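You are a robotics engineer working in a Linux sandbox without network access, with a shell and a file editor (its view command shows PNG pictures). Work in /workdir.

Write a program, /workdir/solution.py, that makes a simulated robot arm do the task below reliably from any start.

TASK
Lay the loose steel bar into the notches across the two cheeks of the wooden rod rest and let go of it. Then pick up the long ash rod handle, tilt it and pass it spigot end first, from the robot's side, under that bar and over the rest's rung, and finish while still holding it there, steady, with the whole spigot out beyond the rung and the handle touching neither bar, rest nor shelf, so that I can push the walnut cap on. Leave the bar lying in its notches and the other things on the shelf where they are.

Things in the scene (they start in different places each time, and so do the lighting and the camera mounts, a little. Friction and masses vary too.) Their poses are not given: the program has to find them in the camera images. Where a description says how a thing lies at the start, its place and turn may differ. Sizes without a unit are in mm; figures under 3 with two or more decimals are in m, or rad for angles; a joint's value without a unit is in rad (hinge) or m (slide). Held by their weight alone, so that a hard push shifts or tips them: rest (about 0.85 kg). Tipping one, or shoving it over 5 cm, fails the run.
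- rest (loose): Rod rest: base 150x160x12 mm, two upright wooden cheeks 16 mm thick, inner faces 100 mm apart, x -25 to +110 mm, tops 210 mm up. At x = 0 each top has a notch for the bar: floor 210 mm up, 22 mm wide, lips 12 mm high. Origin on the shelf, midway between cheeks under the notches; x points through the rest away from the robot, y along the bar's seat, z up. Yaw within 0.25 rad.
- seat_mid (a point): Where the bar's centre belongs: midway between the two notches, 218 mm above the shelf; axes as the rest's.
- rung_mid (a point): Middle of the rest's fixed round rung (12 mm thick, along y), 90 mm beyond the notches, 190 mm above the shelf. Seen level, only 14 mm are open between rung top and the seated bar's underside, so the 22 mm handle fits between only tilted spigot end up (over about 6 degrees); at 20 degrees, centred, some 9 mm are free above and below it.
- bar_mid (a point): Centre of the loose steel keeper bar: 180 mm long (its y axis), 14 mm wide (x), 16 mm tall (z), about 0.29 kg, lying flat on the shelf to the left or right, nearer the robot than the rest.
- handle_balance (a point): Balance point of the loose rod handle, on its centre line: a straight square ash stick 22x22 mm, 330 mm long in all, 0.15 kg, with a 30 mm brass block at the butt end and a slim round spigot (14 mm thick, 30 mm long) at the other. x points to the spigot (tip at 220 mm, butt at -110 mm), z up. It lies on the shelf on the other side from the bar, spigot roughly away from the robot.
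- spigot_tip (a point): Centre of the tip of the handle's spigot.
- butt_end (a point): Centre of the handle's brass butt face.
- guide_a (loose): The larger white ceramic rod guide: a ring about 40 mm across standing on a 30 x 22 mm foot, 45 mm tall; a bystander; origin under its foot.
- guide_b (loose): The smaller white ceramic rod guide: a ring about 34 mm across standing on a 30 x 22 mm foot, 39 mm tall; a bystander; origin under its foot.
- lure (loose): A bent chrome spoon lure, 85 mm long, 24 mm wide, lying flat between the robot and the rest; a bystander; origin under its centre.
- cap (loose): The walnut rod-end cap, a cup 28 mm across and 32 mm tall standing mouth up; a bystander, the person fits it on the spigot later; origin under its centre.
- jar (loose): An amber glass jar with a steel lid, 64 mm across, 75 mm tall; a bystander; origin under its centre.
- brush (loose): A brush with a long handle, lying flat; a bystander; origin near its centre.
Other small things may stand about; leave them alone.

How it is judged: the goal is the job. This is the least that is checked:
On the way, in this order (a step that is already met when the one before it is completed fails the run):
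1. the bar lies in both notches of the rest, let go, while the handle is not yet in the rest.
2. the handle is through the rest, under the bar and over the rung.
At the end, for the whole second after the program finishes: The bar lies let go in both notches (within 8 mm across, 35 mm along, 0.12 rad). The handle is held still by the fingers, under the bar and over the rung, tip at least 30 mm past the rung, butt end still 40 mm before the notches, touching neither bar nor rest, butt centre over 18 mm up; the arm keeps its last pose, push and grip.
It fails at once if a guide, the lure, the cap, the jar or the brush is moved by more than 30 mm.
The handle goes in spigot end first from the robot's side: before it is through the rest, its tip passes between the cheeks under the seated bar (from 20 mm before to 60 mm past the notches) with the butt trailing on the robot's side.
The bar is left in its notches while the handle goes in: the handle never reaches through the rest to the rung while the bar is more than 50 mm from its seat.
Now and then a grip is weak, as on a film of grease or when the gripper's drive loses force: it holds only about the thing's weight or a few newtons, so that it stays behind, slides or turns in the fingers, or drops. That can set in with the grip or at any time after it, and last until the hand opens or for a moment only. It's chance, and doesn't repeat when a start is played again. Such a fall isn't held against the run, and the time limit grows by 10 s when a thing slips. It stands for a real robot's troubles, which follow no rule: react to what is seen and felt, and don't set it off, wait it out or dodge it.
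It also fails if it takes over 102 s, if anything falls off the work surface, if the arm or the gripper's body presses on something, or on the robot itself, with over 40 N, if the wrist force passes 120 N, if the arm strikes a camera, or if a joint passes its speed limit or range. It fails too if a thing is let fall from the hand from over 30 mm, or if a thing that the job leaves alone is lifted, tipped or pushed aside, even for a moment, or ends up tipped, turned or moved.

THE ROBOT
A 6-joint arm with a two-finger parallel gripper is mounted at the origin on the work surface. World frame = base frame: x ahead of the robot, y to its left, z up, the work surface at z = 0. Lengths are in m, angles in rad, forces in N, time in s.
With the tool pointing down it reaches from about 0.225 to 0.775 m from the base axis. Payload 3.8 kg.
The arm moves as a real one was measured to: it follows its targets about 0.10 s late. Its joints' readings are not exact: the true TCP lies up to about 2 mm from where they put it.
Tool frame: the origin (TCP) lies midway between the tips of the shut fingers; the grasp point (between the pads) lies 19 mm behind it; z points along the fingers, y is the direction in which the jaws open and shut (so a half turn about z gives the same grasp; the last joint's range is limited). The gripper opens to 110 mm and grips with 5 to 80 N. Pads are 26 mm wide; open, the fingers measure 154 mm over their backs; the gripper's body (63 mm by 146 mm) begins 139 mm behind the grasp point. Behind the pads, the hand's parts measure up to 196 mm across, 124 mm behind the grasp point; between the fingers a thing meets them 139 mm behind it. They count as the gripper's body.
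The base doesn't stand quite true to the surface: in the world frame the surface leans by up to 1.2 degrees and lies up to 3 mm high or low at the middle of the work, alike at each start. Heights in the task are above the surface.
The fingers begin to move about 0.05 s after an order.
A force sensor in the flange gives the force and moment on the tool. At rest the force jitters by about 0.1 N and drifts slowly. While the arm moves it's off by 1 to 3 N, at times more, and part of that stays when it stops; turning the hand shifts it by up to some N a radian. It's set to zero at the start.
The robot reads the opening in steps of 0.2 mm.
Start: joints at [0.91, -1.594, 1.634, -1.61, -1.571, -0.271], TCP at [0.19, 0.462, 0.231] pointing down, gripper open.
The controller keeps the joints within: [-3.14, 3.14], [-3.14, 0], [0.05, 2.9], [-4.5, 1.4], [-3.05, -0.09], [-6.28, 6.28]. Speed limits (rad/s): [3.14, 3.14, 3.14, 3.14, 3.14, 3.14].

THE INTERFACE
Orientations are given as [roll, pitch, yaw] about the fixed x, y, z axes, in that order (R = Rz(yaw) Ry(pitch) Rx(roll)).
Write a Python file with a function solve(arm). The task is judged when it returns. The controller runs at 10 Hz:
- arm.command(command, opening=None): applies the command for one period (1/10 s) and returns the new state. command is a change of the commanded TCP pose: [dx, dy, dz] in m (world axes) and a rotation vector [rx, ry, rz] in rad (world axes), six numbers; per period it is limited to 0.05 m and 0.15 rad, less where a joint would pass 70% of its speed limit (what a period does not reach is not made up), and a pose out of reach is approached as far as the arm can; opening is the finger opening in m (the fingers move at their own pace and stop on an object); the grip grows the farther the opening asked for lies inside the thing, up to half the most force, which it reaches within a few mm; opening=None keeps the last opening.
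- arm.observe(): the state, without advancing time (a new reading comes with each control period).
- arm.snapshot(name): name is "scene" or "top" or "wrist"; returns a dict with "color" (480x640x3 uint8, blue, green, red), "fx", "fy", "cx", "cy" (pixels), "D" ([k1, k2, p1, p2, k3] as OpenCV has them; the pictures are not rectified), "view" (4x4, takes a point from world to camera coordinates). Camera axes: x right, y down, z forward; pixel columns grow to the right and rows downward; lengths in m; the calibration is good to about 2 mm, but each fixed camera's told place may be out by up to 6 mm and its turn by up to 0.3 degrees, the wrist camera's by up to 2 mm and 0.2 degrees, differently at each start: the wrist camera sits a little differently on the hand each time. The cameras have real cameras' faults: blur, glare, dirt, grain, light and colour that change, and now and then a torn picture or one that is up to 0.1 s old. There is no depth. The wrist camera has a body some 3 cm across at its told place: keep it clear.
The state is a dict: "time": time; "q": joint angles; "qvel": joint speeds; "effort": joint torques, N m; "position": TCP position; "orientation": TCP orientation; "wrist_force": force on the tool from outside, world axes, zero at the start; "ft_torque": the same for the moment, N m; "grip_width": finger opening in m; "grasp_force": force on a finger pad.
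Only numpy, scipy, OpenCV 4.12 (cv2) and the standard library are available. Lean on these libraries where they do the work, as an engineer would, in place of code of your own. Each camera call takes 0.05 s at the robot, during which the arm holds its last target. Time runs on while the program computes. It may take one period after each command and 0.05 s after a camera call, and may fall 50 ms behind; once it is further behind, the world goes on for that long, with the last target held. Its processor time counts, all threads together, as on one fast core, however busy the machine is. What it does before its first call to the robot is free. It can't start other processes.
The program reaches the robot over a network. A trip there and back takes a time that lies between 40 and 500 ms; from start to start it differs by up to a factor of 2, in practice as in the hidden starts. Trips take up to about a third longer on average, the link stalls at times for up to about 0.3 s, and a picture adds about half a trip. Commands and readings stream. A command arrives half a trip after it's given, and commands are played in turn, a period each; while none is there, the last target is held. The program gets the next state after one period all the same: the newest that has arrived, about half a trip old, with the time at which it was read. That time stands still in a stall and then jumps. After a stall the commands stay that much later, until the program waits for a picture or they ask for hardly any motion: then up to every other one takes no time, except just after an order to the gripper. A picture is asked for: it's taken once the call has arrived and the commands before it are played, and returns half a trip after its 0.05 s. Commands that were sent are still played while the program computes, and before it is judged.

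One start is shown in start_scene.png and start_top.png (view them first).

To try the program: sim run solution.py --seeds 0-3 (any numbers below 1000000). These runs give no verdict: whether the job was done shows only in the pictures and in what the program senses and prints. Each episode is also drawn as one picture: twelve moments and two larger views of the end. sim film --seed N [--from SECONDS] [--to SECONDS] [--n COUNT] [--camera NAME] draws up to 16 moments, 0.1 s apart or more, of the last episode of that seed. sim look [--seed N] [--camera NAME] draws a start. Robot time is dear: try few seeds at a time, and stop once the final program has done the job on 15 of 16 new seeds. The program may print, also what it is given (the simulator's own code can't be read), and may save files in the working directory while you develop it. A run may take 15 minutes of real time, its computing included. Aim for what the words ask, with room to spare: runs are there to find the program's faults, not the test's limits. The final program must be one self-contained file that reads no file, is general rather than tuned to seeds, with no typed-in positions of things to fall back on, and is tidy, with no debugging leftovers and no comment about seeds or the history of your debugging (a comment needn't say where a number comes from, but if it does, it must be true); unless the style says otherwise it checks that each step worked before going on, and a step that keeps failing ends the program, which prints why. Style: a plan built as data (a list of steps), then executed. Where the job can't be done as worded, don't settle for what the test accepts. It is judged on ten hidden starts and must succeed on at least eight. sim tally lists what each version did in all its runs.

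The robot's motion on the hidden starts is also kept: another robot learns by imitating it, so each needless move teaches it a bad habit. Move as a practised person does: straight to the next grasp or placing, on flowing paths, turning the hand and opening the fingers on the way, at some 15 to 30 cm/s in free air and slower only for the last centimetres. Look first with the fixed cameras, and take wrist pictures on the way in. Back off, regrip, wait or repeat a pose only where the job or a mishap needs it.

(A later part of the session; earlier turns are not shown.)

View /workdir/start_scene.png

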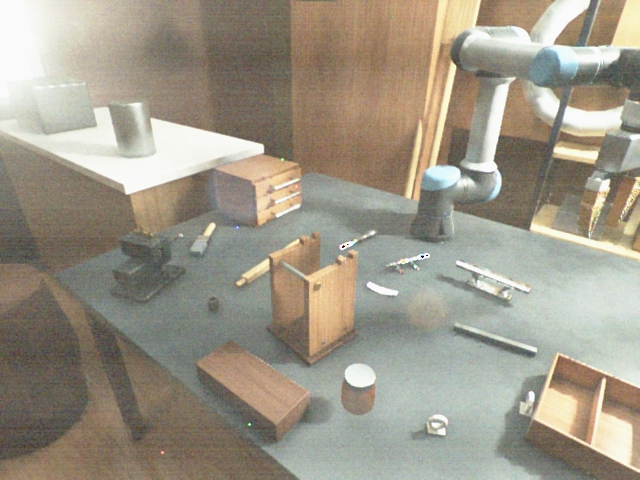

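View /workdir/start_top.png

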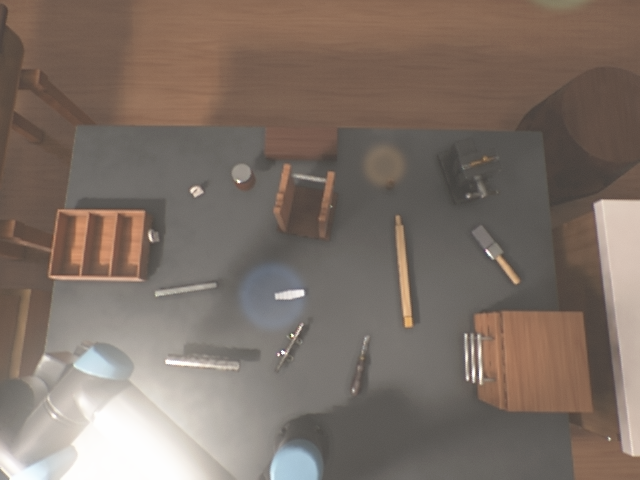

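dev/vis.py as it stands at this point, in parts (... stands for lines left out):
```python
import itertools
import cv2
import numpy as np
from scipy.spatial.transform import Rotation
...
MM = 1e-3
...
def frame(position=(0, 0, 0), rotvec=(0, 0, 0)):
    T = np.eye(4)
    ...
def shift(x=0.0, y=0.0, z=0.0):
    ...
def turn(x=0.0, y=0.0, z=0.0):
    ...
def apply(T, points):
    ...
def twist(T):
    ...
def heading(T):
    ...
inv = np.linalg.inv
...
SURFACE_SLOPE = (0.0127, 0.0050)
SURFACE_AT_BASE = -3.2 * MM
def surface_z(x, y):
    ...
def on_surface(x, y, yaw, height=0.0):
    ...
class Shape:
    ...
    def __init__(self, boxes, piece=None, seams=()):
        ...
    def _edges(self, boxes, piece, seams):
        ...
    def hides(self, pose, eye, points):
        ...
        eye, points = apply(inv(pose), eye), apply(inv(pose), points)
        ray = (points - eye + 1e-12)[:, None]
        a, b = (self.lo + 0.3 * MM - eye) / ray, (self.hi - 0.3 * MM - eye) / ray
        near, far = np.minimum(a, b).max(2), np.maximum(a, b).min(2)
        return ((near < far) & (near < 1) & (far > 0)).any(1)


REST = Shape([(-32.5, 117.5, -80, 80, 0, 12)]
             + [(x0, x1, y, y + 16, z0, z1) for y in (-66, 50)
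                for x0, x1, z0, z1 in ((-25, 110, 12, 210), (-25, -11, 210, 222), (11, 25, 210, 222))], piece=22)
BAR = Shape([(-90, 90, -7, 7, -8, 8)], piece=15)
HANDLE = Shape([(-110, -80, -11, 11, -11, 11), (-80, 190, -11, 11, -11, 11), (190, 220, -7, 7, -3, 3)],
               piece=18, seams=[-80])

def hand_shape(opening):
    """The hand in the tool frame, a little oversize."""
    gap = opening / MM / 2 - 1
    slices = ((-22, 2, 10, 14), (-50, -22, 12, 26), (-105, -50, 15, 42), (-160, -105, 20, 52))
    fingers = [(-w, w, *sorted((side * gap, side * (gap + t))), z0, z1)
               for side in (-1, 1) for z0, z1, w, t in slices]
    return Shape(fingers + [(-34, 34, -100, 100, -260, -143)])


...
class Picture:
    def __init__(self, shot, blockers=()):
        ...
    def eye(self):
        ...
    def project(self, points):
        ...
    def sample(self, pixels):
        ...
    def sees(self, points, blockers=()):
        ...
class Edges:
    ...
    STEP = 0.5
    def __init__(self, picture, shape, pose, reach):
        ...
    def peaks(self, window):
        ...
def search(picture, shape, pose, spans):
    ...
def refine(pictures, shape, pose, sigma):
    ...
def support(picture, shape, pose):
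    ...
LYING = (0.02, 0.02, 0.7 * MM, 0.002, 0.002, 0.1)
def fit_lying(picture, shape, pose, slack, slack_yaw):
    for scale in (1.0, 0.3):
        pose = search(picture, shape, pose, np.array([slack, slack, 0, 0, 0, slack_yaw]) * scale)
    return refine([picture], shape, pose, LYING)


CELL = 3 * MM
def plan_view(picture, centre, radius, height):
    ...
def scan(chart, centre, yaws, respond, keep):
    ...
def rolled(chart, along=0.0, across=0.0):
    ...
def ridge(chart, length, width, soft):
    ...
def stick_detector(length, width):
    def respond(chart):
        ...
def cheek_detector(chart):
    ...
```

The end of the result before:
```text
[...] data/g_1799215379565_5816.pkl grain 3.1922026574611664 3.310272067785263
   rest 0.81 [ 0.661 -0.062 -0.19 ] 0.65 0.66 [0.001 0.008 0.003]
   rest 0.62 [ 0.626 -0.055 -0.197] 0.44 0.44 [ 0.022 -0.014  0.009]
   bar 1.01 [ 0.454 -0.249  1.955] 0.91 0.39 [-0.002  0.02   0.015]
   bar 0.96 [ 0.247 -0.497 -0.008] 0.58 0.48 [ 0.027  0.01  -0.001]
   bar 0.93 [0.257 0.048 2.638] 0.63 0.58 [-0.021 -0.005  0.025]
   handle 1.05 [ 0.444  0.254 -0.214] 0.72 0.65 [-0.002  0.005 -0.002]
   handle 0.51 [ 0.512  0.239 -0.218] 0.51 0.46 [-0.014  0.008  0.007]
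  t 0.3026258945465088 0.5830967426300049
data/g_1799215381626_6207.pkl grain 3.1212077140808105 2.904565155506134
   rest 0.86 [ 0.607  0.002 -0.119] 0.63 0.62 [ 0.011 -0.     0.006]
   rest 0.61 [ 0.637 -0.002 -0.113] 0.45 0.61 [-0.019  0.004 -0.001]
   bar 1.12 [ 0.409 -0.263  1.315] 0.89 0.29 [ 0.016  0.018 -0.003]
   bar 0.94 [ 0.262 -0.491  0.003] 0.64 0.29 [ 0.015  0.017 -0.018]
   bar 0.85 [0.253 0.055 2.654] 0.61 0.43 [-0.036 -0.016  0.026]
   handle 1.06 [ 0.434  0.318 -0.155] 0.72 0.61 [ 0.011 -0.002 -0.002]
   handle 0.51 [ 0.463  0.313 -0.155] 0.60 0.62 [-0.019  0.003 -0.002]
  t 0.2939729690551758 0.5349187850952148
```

```bash
cd /workdir; cat > dev/ov.py <<'E'
import cv2,numpy as np
def overlay(V,color,pic,items,k=2):
    im=cv2.resize(color,None,fx=k,fy=k,interpolation=cv2.INTER_CUBIC)
    for sh,P in items:
        e=V.Edges(pic,sh,P,4)
        if not e.count: continue
        off,st=e.peaks(1.2)
        for p,n,o,s in zip(e.pixel,e.normal,off,st):
            t=np.array([-n[1],n[0]])*2.5; a=((p-t+.5)*k-.5)*16; b=((p+t+.5)*k-.5)*16
            cv2.line(im,tuple(a.astype(int)),tuple(b.astype(int)),(0,255,0) if abs(o)<.8 and s>.3 else (0,0,255),1,cv2.LINE_AA,4)
    return im
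E
cat > dev/t2.py <<'E'
import sys,pickle,glob,time; sys.path.insert(0,'dev')
from vis import *; import vis; from ov import overlay
np.set_printoptions(precision=4,suppress=True,linewidth=200)
def xyy(T): return np.array([T[0,3],T[1,3],heading(T),T[2,3]-surface_z(T[0,3],T[1,3])])
log,p=pickle.load(open('data/survey.pkl','rb'))
I={'r':(REST,on_surface(.635,.105,.232)),'b':(BAR,on_surface(.379,.328,1.565,.008)),'h':(HANDLE,on_surface(.417,-.273,.192,.011))}
out=[]
for i,k in((3,'b'),(4,'b'),(5,'r'),(6,'r'),(8,'r'),(9,'r'),(10,'r'),(12,'h')):
    d=p[i]; pic=Picture(d,[(hand_shape(d['state']['grip_width']),frame(*d['cmd']))]); sh,P=I[k]
    t=time.time();Q=fit_lying(pic,sh,P,.02,.05);t=time.time()-t
    F=refine([pic],sh,Q,(.02,.02,.01,.03,.03,.1))
    print(i,k,xyy(Q),support(pic,sh,Q),twist(inv(Q)@F),support(pic,sh,F),t)
    out.append(overlay(vis,d['color'],pic,[(sh,Q)],3)[:1100,700:1400][::1] )
cv2.imwrite('m1.png',np.vstack([np.hstack([out[i] for i in (0,2,4)])[300:],np.hstack([out[i] for i in (5,6,7)])]))
E
OPENBLAS_NUM_THREADS=1 python3 dev/t2.py
```

View /workdir/m1.png

```text
3 b [0.3844 0.3488 1.5679 0.008 ] 0.6964243294851615 [-0.0001  0.      0.001  -0.0105  0.      0.0003] 0.7034759542898763 0.01674342155456543
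4 b [0.3843 0.3224 1.5683 0.008 ] 0.8577760014973673 [ 0.     -0.0001 -0.0019 -0.0079 -0.0027  0.0001] 0.8882374376525091 0.016867399215698242
5 r [ 0.6398  0.0996  0.2238 -0.    ] 0.5594342576868037 [ 0.0035 -0.0001 -0.0032  0.003  -0.0137  0.0023] 0.6222833896813665 0.0796048641204834
6 r [ 0.6399  0.0993  0.2252 -0.    ] 0.5606858162608723 [ 0.0039 -0.0001 -0.0037  0.0023 -0.0153  0.0014] 0.6197473823479884 0.03729748725891113
8 r [ 0.6397  0.0993  0.2241 -0.    ] 0.6102512202230025 [ 0.0037 -0.0004 -0.0038  0.0018 -0.0132  0.0021] 0.6173929495097334 0.08936643600463867
9 r [ 0.6404  0.0996  0.2297 -0.0003] 0.657482529643456 [ 0.0002  0.0003 -0.0007  0.002  -0.0009 -0.0003] 0.654664444561095 0.12474536895751953
10 r [ 0.6406  0.0997  0.2309 -0.0001] 0.6649857107914776 [ 0.0006  0.0001 -0.0004  0.0013 -0.0014  0.0006] 0.6630490057845146 0.1536099910736084
12 h [ 0.4208 -0.2824  0.1984  0.011 ] 0.7982224039091109 [ 0.0013 -0.0003 -0.0055 -0.0194  0.0017 -0.0011] 0.8464613131222041 0.023236513137817383
```

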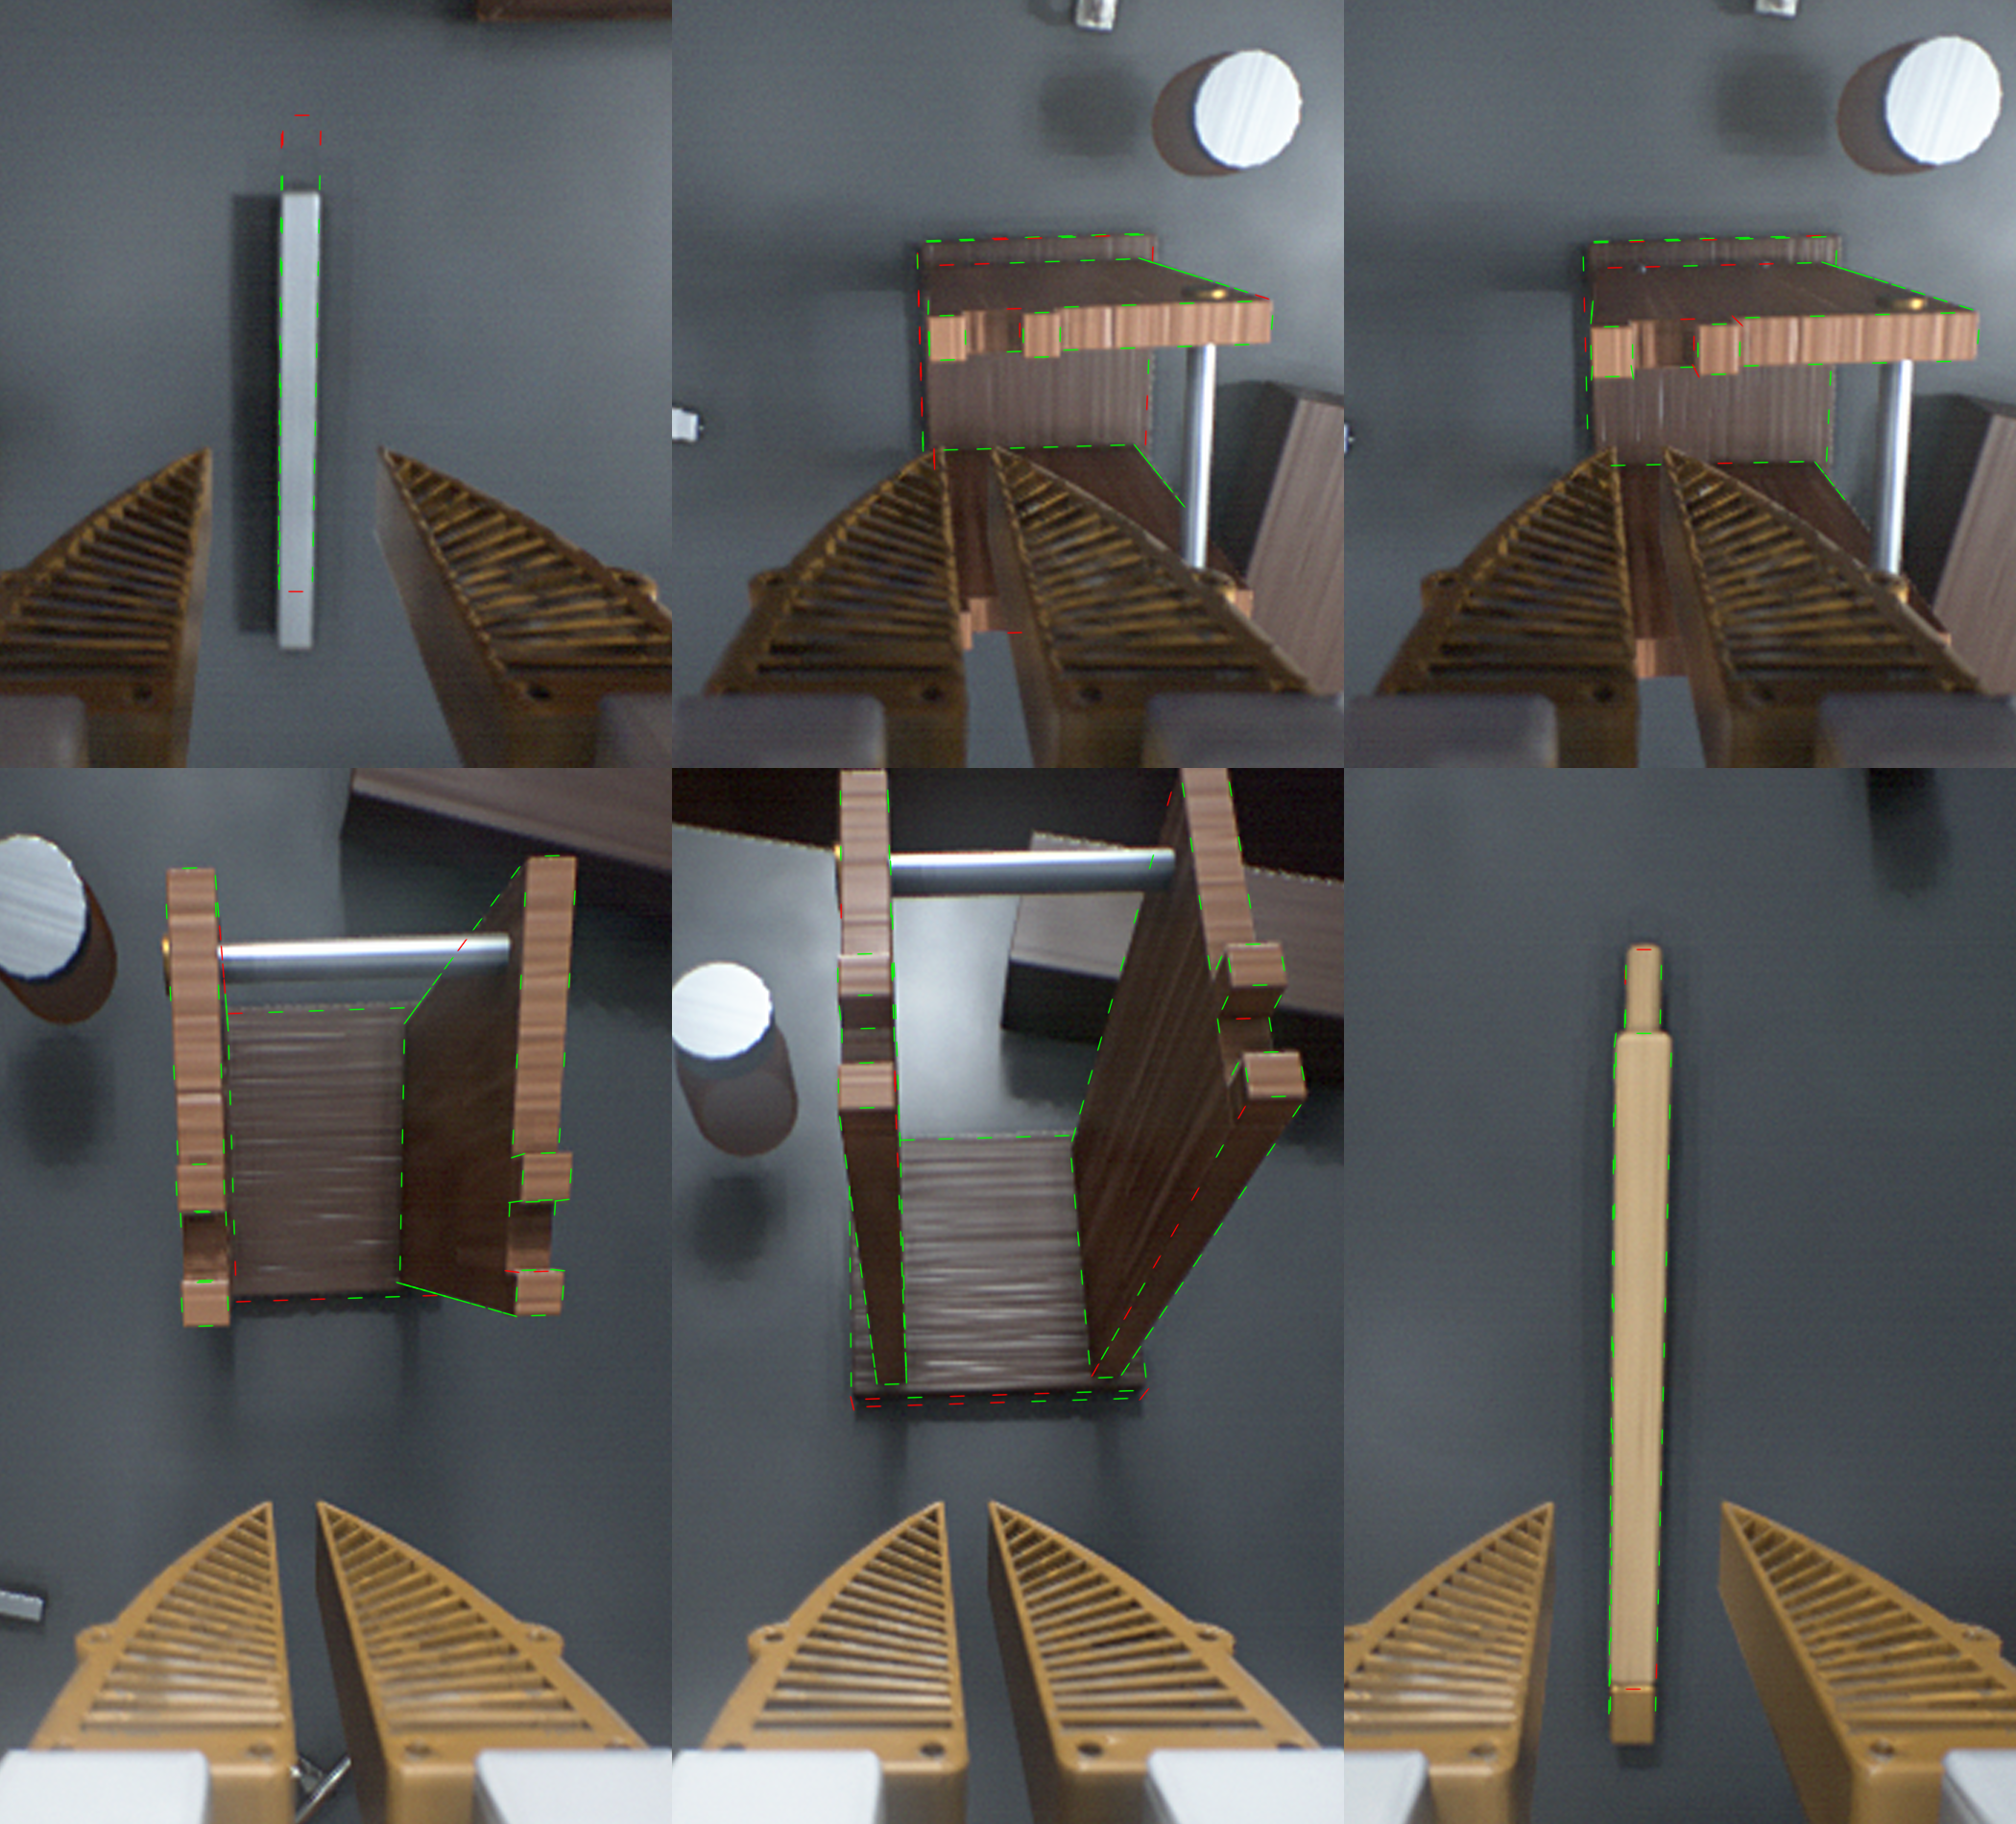

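```bash
cd /workdir; python3 - <<'E'
s=open('dev/vis.py').read()
s=s.replace('(-32.5, 117.5,','(-30, 120,').replace('(-34, 34, -100, 100, -260, -143)','(-32, 32, -100, 100, -260, -165)')
s=s.replace('''    for scale in (1.0, 0.3):
        pose = search(picture, shape, pose, np.array([slack, slack, 0, 0, 0, slack_yaw]) * scale)
    return refine([picture], shape, pose, LYING)
''','''    across, along = (0, slack, 0, 0, 0, slack_yaw), (slack, 0, 0, 0, 0, 0)
    stages = [np.add(across, along) * k for k in (1, 0.3)] if shape is REST else [across, along]
    for spans in stages:
        pose = search(picture, shape, pose, spans)
    return refine([picture], shape, pose, LYING)
''')
open('dev/vis.py','w').write(s)
E
cat > dev/ctl0.py <<'E'

import pickle, os, time
from scipy.ndimage import convolve1d
PERIOD=0.1
class Setback(Exception): pass
def trajectory(start, legs):
    poses=[start]+[p for p,_ in legs]
    times=[0.0]
    for a,(b,speed) in zip(poses,legs):
        d=twist(inv(a)@b)
        times.append(times[-1]+max(np.linalg.norm(d[:3])/speed,np.linalg.norm(d[3:])/1.1,1e-3))
    keys=np.array([np.r_[p[:3,3],Rotation.from_matrix(p[:3,:3]).as_quat()] for p in poses])
    for k in range(1,len(keys)):
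        keys[k,3:]*=np.sign(keys[k,3:]@keys[k-1,3:])
    ease=0.6
    ticks=np.linspace(0,times[-1]+ease,int(np.ceil((times[-1]+ease)/PERIOD))+1)[1:]
    lag=np.linspace(0,ease,25); w=np.sin(np.pi*lag/ease); w/=w.sum()
    rows=np.array([np.interp(ticks[:,None]-lag,times,c)@w for c in keys.T]).T
    return [frame(r[:3],Rotation.from_quat(r[3:]).as_rotvec()) for r in rows]
def tool_pose(s): return frame(s['position'],Rotation.from_euler('xyz',s['orientation']).as_rotvec())
class Robot:
    def __init__(s,arm):
        s.arm=arm; s.state=arm.observe(); s.pose=tool_pose(s.state); s.log=[]; s.pics=[]; s.tag=''; s.held=None
    def step(s,T,o=None):
        s.state=s.arm.command(np.r_[T[:3,3]-s.pose[:3,3],twist(T@inv(s.pose))[3:]],o); s.pose=T; s.log.append((s.tag,T,s.state))
        if s.held and s.state['grip_width']<s.held*.5: raise Setback('lost '+s.tag)
    def move(s,legs,o=None):
        for T in trajectory(s.pose,legs): s.step(T,o)
    def look(s,name):
        d=s.arm.snapshot(name); s.state=s.arm.observe(); s.pics.append((s.tag,name,d,s.pose,s.state))
        return Picture(d,[(hand_shape(s.state['grip_width']),s.pose)])
    def close(s,w):
        for k in range(15):
            s.step(s.pose,0.0)
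            if s.state['grasp_force']>15: break
        s.held=w
def xyy(T): return np.round([T[0,3],T[1,3],heading(T),T[2,3]-surface_z(T[0,3],T[1,3])],4)
def solve(arm):
    np.set_printoptions(precision=4,suppress=True,linewidth=200)
    r=Robot(arm); info={}
    try: run(r,info)
    except Setback as e:
        print('SETBACK',e); r.held=None
        for k in range(5): r.step(r.pose)
        for n in('wrist','scene','top'): r.look(n)
    name='/workdir/data/r_%d.pkl'%(time.time()*1000); print(name)
    pickle.dump((r.log,r.pics,info),open(name,'wb'))
def run(r,info):
    top=r.look('top')
    c=(0.65,0); m=plan_view(top,c,.25,.213); _,x,y,a=scan(m[...,0]+m[...,1],c,np.arange(-.3,.31,.06),cheek_detector,1)[0]
    rest=fit_lying(top,REST,on_surface(x,y,a),.012,.06)
    c=(0.45,0); m=plan_view(top,c,.55,.015)
    _,x,y,a=scan(m[...,0]*.5+m[...,1],c,np.arange(-.6,.6,.06),stick_detector(.33,.022),1)[0]
    handle=fit_lying(top,HANDLE,on_surface(x,y,a,.011)@shift(-.055),.012,.06); side=np.sign(y)
    c=(0.42,-side*.3); m=plan_view(top,c,.24,.015)
    b=[fit_lying(top,BAR,on_surface(x,y,a,.008),.012,.06) for _,x,y,a in scan(m[...,0],c,np.arange(0,np.pi,.087),stick_detector(.18,.014),3) if x>.29]
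    bar=max(b,key=lambda P:support(top,BAR,P))
    r.look('scene')
    print('top',xyy(rest),xyy(bar),xyy(handle))
    gb=shift(z=-.004)@turn(y=np.pi); gh=shift(z=-.007)@turn(y=np.pi)
    r.tag='tobar'; r.move([(shift(z=.07)@bar@gb,.28)],.045)
    p=r.look('wrist'); bar=fit_lying(p,BAR,bar,.022,.06); print('bar',xyy(bar),support(p,BAR,bar)); info['bar']=bar
    r.tag='down'; r.move([(shift(z=.02)@bar@gb,.15),(bar@gb,.06)])
    r.tag='closebar'; r.close(.014)
    seat=lambda x=0,y=0,z=0: rest@shift(x,y,.218+z)@turn(z=np.pi/2)@gb
    r.tag='carrybar'; r.move([(shift(z=.04)@r.pose,.15),(seat(-.10,-side*.06,.02),.28),(seat(-.045,0,.035),.18)])
    p=r.look('wrist'); r.look('scene'); held=r.pose@inv(gb); 
    h=refine([p],BAR,search(p,BAR,held,(0,.004,0,0,0,0)),(.005,.003,.001,.005,.01,.01)); d=twist(inv(held)@h); print('inhand',d,support(p,BAR,h))
    p.blockers.append((BAR,h)); rest=fit_lying(p,REST,rest,.022,.05); print('rest',xyy(rest),support(p,REST,rest)); info['rest']=rest
    o=d[1]
    r.tag='seat'; r.move([(seat(o,0,.028),.12),(seat(o,0,.015),.05),(seat(o,0,.0005),.03)])
    r.held=None; r.tag='release'
    for k in range(3): r.step(r.pose,.04)
    r.tag='tohandle'; 
    via=rest@shift(-.09,side*.07,.265); via[:3,:3]=(seat()@turn(z=-.5))[:3,:3]
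    r.move([(seat(o,0,.045),.12),(via,.25),(shift(z=.08)@handle@gh,.28)],.05)
    p=r.look('wrist'); r.look('scene');r.look('top'); handle=fit_lying(p,HANDLE,handle,.022,.06); print('handle',xyy(handle),support(p,HANDLE,handle)); info['handle']=handle
    r.tag='down2'; r.move([(shift(z=.02)@handle@gh,.15),(handle@gh,.06)])
    r.tag='closeh'; r.close(.022)
    def lane(tip,deg,y=0): return rest@shift(0,y,.177)@turn(y=-np.radians(deg))@shift(tip-.22)@gh
    r.tag='carryh'; r.move([(shift(z=.06)@r.pose,.15),(lane(-.08,9,side*.12),.26),(lane(-.06,12),.22)])
    r.look('wrist'); r.look('scene')
    r.tag='thread'; r.move([(lane(0,18),.13),(lane(.07,28),.1),(lane(.164,28),.09)])
    r.look('wrist'); r.look('scene')
E
cat dev/vis.py dev/ctl0.py > dev/p0.py; sim run dev/p0.py --seeds 1-3
```

```text
seed 1: ran (23.7 s, 0.32 s of it while the program computed)
  peaks (forces smoothed over 0.04 s; joint_speed as a share of its limit): {'wrist_N': 3.09, 'joint_speed': 0.39}
  printed:
    top [0.6351 0.1048 0.2256 0.    ] [0.3794 0.328  1.5646 0.008 ] [ 0.4171 -0.2732  0.1919  0.011 ]
    bar [0.3844 0.3486 1.5679 0.008 ] 0.6972942625726833
    inhand [ 0.0001  0.0003 -0.0001 -0.0001  0.     -0.0024] 0.5290484387509725
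    rest [ 0.6399  0.0995  0.2266 -0.0001] 0.672995544807289
    handle [ 0.42   -0.2818  0.1964  0.011 ] 0.6947681494476236
    /workdir/data/r_1799215895571.pkl
seed 2: ran (28.71 s, 0.34 s of it while the program computed)
  peaks (forces smoothed over 0.04 s; joint_speed as a share of its limit): {'wrist_N': 3.9, 'joint_speed': 0.45}
  printed:
    top [0.6486 0.0813 0.0913 0.    ] [ 0.471  -0.314   2.0825  0.008 ] [ 0.4157  0.3131 -0.2134  0.011 ]
    bar [ 0.4715 -0.3146  2.0866  0.008 ] 0.8966453104109061
    inhand [-0.0004 -0.0013 -0.0001 -0.0002 -0.0001 -0.0035] 0.7069020898409398
    rest [0.6488 0.0794 0.0973 0.    ] 0.7797826986392715
    handle [ 0.4156  0.3095 -0.2134  0.011 ] 0.8750603752877953
    /workdir/data/r_1799215902121.pkl
seed 3: ran (24.1 s, 0.38 s of it while the program computed)
  peaks (forces smoothed over 0.04 s; joint_speed as a share of its limit): {'wrist_N': 3.9, 'joint_speed': 0.39}
  printed:
    top [ 0.6688 -0.0318  0.0769  0.    ] [0.4238 0.3257 2.036  0.008 ] [ 0.4159 -0.2923 -0.0121  0.011 ]
    bar [0.4257 0.329  2.0445 0.0079] 0.8830221501762466
    inhand [ 0.0003 -0.0009 -0.0001 -0.0002 -0.0001 -0.0042] 0.7781355269878548
    rest [ 0.6723 -0.0278  0.0836  0.0001] 0.7748019682795733
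    handle [ 0.4155 -0.2896 -0.0124  0.0109] 0.8534178565758538
    /workdir/data/r_1799215897516.pkl
seed 1 drawn, picture: /workdir/pics/film_28_1.png
seed 2 drawn, picture: /workdir/pics/film_28_2.png
seed 3 drawn, picture: /workdir/pics/film_28_3.png
3 run
```

View /workdir/pics/film_28_2.png

```bash
cd /workdir; cat > dev/show.py <<'E'
import sys,pickle,cv2,numpy as np
log,pics,info=pickle.load(open(sys.argv[1],'rb'))[:3]
ims=[]
for tag,n,d,T,s in pics:
    im=d['color'].copy(); cv2.putText(im,f"{tag} {n} {s['time']:.1f}",(5,20),0,.6,(0,255,0),2); ims.append(im)
ims=ims[int(sys.argv[2]) if len(sys.argv)>2 else 0:][:12]
while len(ims)%3: ims.append(ims[0]*0)
cv2.imwrite('m1.png',np.vstack([np.hstack(ims[i:i+3]) for i in range(0,len(ims),3)]))
E
python3 dev/show.py data/r_1799215895571.pkl; python3 -c "
import pickle,numpy as np
np.set_printoptions(precision=3,suppress=True,linewidth=200)
log,p,i=pickle.load(open('data/r_1799215895571.pkl','rb'))
for k,(t,T,s) in enumerate(log):
  if t in('closebar','release','closeh','seat') or k%4==0: print(t,'%.2f'%s['time'],T[:3,3],s['position'],s['wrist_force'],s['ft_torque'],'%.4f %.1f'%(s['grip_width'],s['grasp_force']))"
```

View /workdir/m1.png

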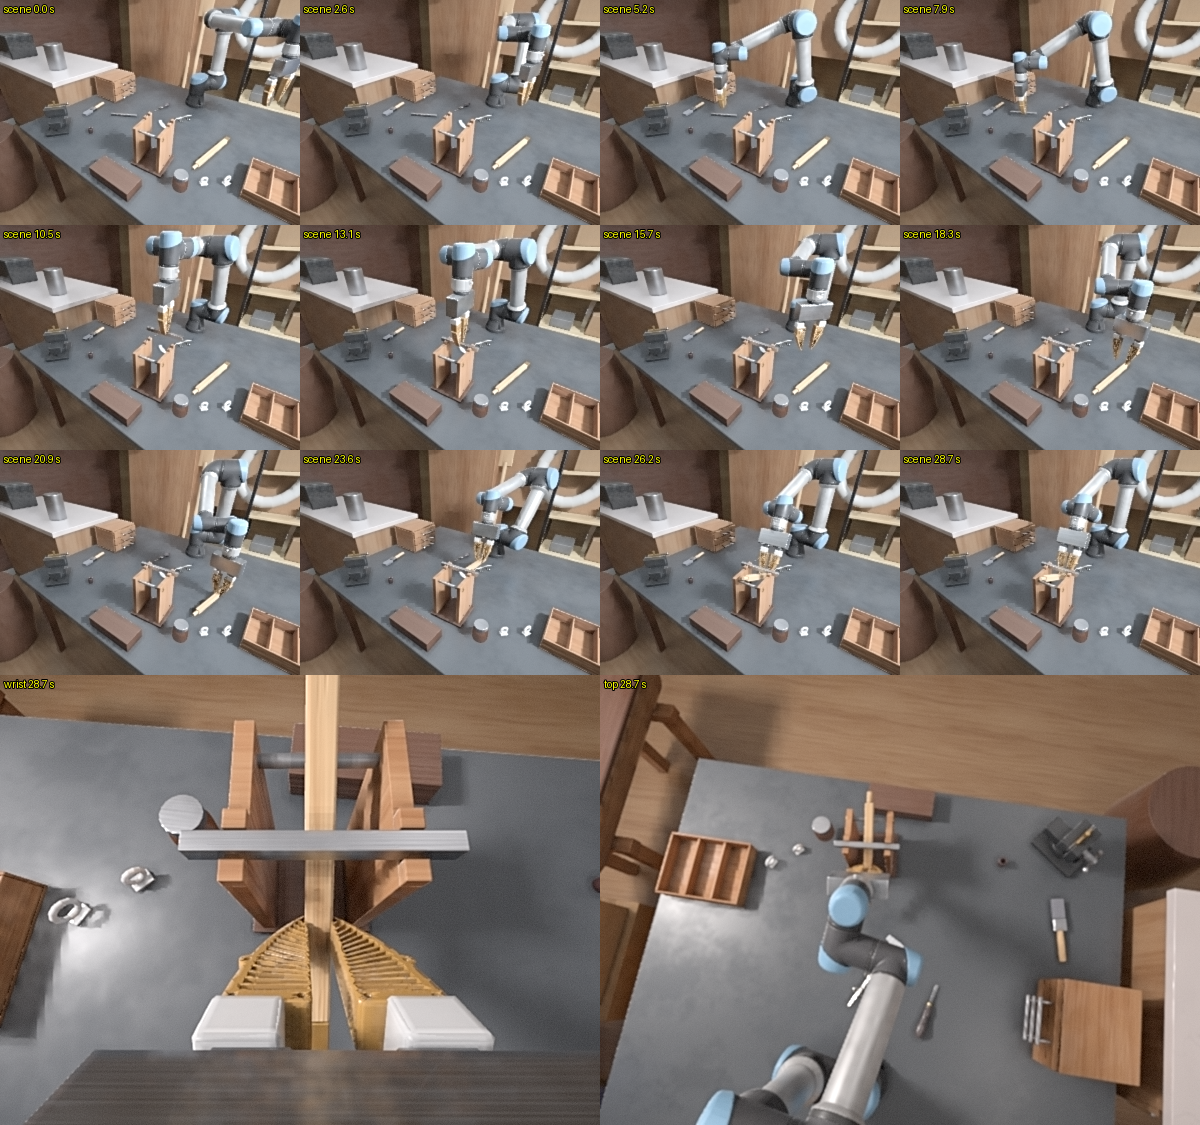

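```text
tobar 0.78 [0.19  0.462 0.231] [0.19  0.462 0.231] [-0.083  0.024 -0.269] [0.014 0.01  0.007] 0.1105 0.0
tobar 1.21 [0.228 0.435 0.2  ] [0.195 0.459 0.227] [-0.159  0.754 -0.107] [0.055 0.058 0.002] 0.0467 0.0
tobar 1.59 [0.304 0.382 0.139] [0.249 0.421 0.184] [-0.344  2.349 -0.518] [ 0.025  0.008 -0.014] 0.0450 0.0
tobar 2.02 [0.369 0.335 0.086] [0.33  0.363 0.117] [ 2.553  0.804 -0.945] [-0.147 -0.232 -0.006] 0.0450 0.0
down 2.73 [0.38  0.328 0.077] [0.379 0.328 0.077] [ 1.458  2.103 -0.359] [0.003 0.041 0.023] 0.0450 0.0
down 3.12 [0.382 0.339 0.05 ] [0.38  0.33  0.074] [1.619 1.923 0.937] [-0.018  0.023  0.023] 0.0450 0.0
down 3.51 [0.384 0.349 0.014] [0.383 0.343 0.039] [ 1.116  2.607 -0.057] [0.021 0.007 0.019] 0.0450 0.0
down 3.91 [0.384 0.349 0.007] [0.384 0.349 0.011] [1.27  2.225 0.427] [-0.005  0.02   0.023] 0.0450 0.0
closebar 4.02 [0.384 0.349 0.007] [0.384 0.349 0.009] [1.525 2.231 0.033] [-0.024  0.019  0.034] 0.0450 0.0
closebar 4.11 [0.384 0.349 0.007] [0.384 0.349 0.008] [ 2.249  2.537 -0.125] [0.005 0.004 0.028] 0.0450 0.0
closebar 4.22 [0.384 0.349 0.007] [0.384 0.349 0.007] [1.576 2.064 0.201] [-0.02   0.032  0.023] 0.0358 0.0
closebar 4.33 [0.384 0.349 0.007] [0.384 0.349 0.007] [1.393 2.238 0.131] [-0.017  0.071  0.013] 0.0116 40.0
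carrybar 4.72 [0.385 0.348 0.024] [0.384 0.349 0.008] [ 1.719  2.464 -2.764] [0.084 0.033 0.028] 0.0116 40.0
carrybar 5.12 [0.411 0.308 0.084] [0.388 0.343 0.038] [ 1.604  2.842 -2.621] [0.203 0.097 0.019] 0.0116 40.0
carrybar 5.53 [0.459 0.235 0.151] [0.425 0.287 0.103] [ 2.754  2.637 -1.69 ] [0.102 0.    0.033] 0.0116 40.0
carrybar 5.92 [0.507 0.163 0.216] [0.472 0.216 0.169] [ 1.408  3.66  -2.999] [ 0.085 -0.     0.014] 0.0116 40.0
carrybar 6.31 [0.56  0.113 0.247] [0.52  0.149 0.227] [ 2.593  3.125 -2.112] [0.007 0.038 0.032] 0.0116 40.0
carrybar 6.72 [0.588 0.094 0.254] [0.572 0.105 0.25 ] [ 2.159  2.291 -2.051] [-0.003 -0.067  0.036] 0.0116 40.0
seat 7.61 [0.588 0.093 0.254] [0.588 0.093 0.254] [ 2.449  3.685 -2.165] [0.05  0.027 0.033] 0.0116 40.0
seat 7.69 [0.59  0.094 0.254] [0.588 0.093 0.254] [ 2.391  3.439 -2.581] [0.059 0.027 0.036] 0.0116 40.0
seat 7.76 [0.594 0.094 0.253] [0.588 0.093 0.254] [ 2.475  3.248 -2.427] [0.069 0.006 0.052] 0.0116 40.0
seat 7.91 [0.601 0.095 0.252] [0.589 0.094 0.253] [ 2.478  3.302 -2.316] [0.072 0.069 0.044] 0.0116 40.0
seat 8.01 [0.611 0.096 0.251] [0.591 0.094 0.253] [ 2.004  3.688 -1.902] [0.061 0.083 0.042] 0.0116 40.0
seat 8.10 [0.621 0.097 0.249] [0.596 0.094 0.253] [ 1.674  3.591 -1.701] [0.047 0.087 0.029] 0.0116 40.0
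seat 8.20 [0.629 0.097 0.246] [0.604 0.095 0.252] [ 2.203  4.471 -2.712] [0.049 0.081 0.033] 0.0116 40.0
seat 8.28 [0.634 0.098 0.243] [0.611 0.096 0.25 ] [ 1.408  3.766 -1.809] [0.05  0.083 0.019] 0.0116 40.0
seat 8.38 [0.637 0.098 0.239] [0.62  0.097 0.249] [ 2.368  3.685 -1.467] [ 0.067 -0.037  0.034] 0.0116 40.0
seat 8.48 [0.637 0.098 0.235] [0.628 0.097 0.246] [ 3.093  3.868 -2.44 ] [ 0.082 -0.061  0.036] 0.0116 40.0
seat 8.57 [0.637 0.098 0.232] [0.633 0.098 0.243] [ 2.924  3.472 -2.375] [ 0.071 -0.06   0.032] 0.0116 40.0
seat 8.71 [0.637 0.098 0.228] [0.636 0.098 0.238] [ 2.598  3.252 -2.298] [ 0.055 -0.025  0.033] 0.0116 40.0
seat 8.80 [0.637 0.098 0.226] [0.637 0.098 0.234] [ 2.432  3.667 -2.477] [ 0.073 -0.001  0.044] 0.0116 40.0
seat 8.89 [0.637 0.098 0.223] [0.637 0.098 0.231] [ 2.405  3.14  -2.166] [0.051 0.028 0.034] 0.0116 40.0
seat 8.99 [0.637 0.098 0.221] [0.637 0.098 0.228] [ 2.495  3.85  -2.454] [0.066 0.023 0.037] 0.0116 40.0
seat 9.09 [0.637 0.098 0.22 ] [0.637 0.098 0.225] [ 2.554  3.35  -2.444] [0.057 0.029 0.038] 0.0116 40.0
seat 9.19 [0.637 0.098 0.22 ] [0.637 0.098 0.223] [ 2.723  3.464 -1.722] [0.056 0.016 0.017] 0.0116 40.0
seat 9.28 [0.637 0.098 0.22 ] [0.637 0.098 0.221] [ 2.694  4.069 -2.249] [0.05  0.012 0.026] 0.0116 40.0
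release 9.41 [0.637 0.098 0.22 ] [0.637 0.098 0.22 ] [ 2.483  4.012 -1.89 ] [ 0.059 -0.005  0.037] 0.0116 40.0
release 9.50 [0.637 0.098 0.22 ] [0.637 0.098 0.22 ] [ 2.515  3.893 -1.927] [0.049 0.035 0.041] 0.0116 40.0
release 9.60 [0.637 0.098 0.22 ] [0.637 0.098 0.22 ] [2.729 3.786 0.504] [-0.018  0.003  0.029] 0.0232 0.0
tohandle 9.80 [0.637 0.098 0.222] [0.637 0.098 0.22 ] [2.299 3.68  0.477] [-0.011  0.01   0.033] 0.0398 0.0
tohandle 10.18 [0.634 0.094 0.252] [0.637 0.098 0.226] [ 2.817  3.853 -0.21 ] [-0.012  0.016  0.053] 0.0500 0.0
tohandle 10.60 [0.588 0.038 0.267] [0.625 0.083 0.26 ] [ 4.598  4.802 -0.089] [ 0.095 -0.067  0.058] 0.0500 0.0
tohandle 10.98 [ 0.545 -0.027  0.245] [0.575 0.02  0.265] [2.856 5.812 1.179] [-0.03   0.062  0.086] 0.0500 0.0
tohandle 11.40 [ 0.515 -0.085  0.207] [ 0.537 -0.043  0.235] [ 3.365  4.567 -0.681] [ 0.035 -0.016  0.037] 0.0500 0.0
tohandle 11.81 [ 0.485 -0.143  0.169] [ 0.507 -0.102  0.196] [1.682 2.131 0.036] [-0.029  0.01   0.022] 0.0500 0.0
tohandle 12.19 [ 0.455 -0.201  0.132] [ 0.478 -0.158  0.16 ] [-1.471  0.656  1.061] [-0.019  0.035 -0.005] 0.0500 0.0
tohandle 12.60 [ 0.426 -0.257  0.096] [ 0.447 -0.217  0.121] [-3.905 -0.588  0.737] [-0.039  0.036 -0.001] 0.0500 0.0
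tohandle 13.01 [ 0.417 -0.273  0.085] [ 0.421 -0.266  0.09 ] [-6.442 -2.256  0.548] [-0.114  0.084  0.022] 0.0500 0.0
down2 14.28 [ 0.418 -0.275  0.069] [ 0.417 -0.273  0.084] [-6.562 -0.352  0.6  ] [-0.024  0.066  0.005] 0.0500 0.0
down2 14.68 [ 0.42  -0.281  0.024] [ 0.419 -0.278  0.056] [-5.774 -0.643  0.083] [-0.029  0.046  0.016] 0.0500 0.0
down2 15.07 [ 0.42  -0.282  0.006] [ 0.42  -0.282  0.016] [-6.013 -0.876  0.046] [-0.025  0.073  0.032] 0.0500 0.0
closeh 15.38 [ 0.42  -0.282  0.005] [ 0.42  -0.282  0.006] [-6.157 -1.294 -0.195] [-0.018  0.059  0.032] 0.0500 0.0
closeh 15.47 [ 0.42  -0.282  0.005] [ 0.42  -0.282  0.005] [-6.332 -1.117  0.013] [-0.008  0.041  0.027] 0.0500 0.0
closeh 15.53 [ 0.42  -0.282  0.005] [ 0.42  -0.282  0.005] [-6.347 -0.888 -0.138] [-0.036  0.045  0.016] 0.0484 0.0
closeh 15.64 [ 0.42  -0.282  0.005] [ 0.42  -0.282  0.005] [-6.809 -0.818  0.277] [-0.079  0.15   0.009] 0.0197 40.0
carryh 15.88 [ 0.42  -0.282  0.007] [ 0.42  -0.282  0.005] [-6.47  -0.944  0.248] [-0.016  0.049  0.024] 0.0197 40.0
carryh 16.26 [ 0.419 -0.278  0.047] [ 0.42  -0.282  0.012] [-6.42  -0.524 -2.623] [-0.031  0.057  0.005] 0.0197 40.0
carryh 16.68 [ 0.405 -0.212  0.086] [ 0.417 -0.268  0.059] [-6.401 -2.225 -1.616] [-0.224  0.042  0.035] 0.0197 40.0
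carryh 17.07 [ 0.385 -0.116  0.114] [ 0.4   -0.188  0.093] [-6.807 -1.515 -2.944] [-0.094  0.281  0.024] 0.0197 40.0
carryh 17.43 [ 0.375 -0.026  0.119] [ 0.383 -0.103  0.116] [-7.558 -1.331 -2.162] [-0.105  0.54   0.023] 0.0197 40.0
carryh 17.87 [0.373 0.034 0.114] [ 0.375 -0.008  0.117] [-6.093 -0.843 -2.139] [-0.078  0.664  0.04 ] 0.0197 40.0
thread 18.93 [0.375 0.038 0.113] [0.373 0.038 0.113] [-7.097 -1.429 -2.485] [-0.196  0.712  0.021] 0.0197 40.0
thread 19.33 [0.409 0.046 0.109] [0.383 0.04  0.112] [-6.787 -1.417 -2.612] [-0.172  0.617  0.033] 0.0197 40.0
thread 19.73 [0.453 0.056 0.105] [0.424 0.049 0.107] [-7.958 -1.707 -2.995] [-0.233  0.979  0.044] 0.0197 40.0
thread 20.11 [0.491 0.065 0.104] [0.463 0.058 0.104] [-8.105 -0.9   -3.779] [-0.288  1.208  0.028] 0.0197 40.0
thread 20.49 [0.526 0.073 0.112] [0.499 0.067 0.104] [-8.192 -1.362 -4.409] [-0.376  1.482  0.048] 0.0197 40.0
thread 20.93 [0.556 0.08  0.128] [0.534 0.075 0.116] [-8.359 -1.8   -4.096] [-0.382  1.556  0.024] 0.0197 40.0
thread 21.29 [0.585 0.086 0.144] [0.562 0.081 0.132] [-7.892 -0.915 -4.165] [-0.393  1.555  0.025] 0.0197 40.0
thread 21.72 [0.593 0.088 0.149] [0.589 0.087 0.147] [-8.211 -1.482 -3.788] [-0.376  1.513  0.028] 0.0197 40.0
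```

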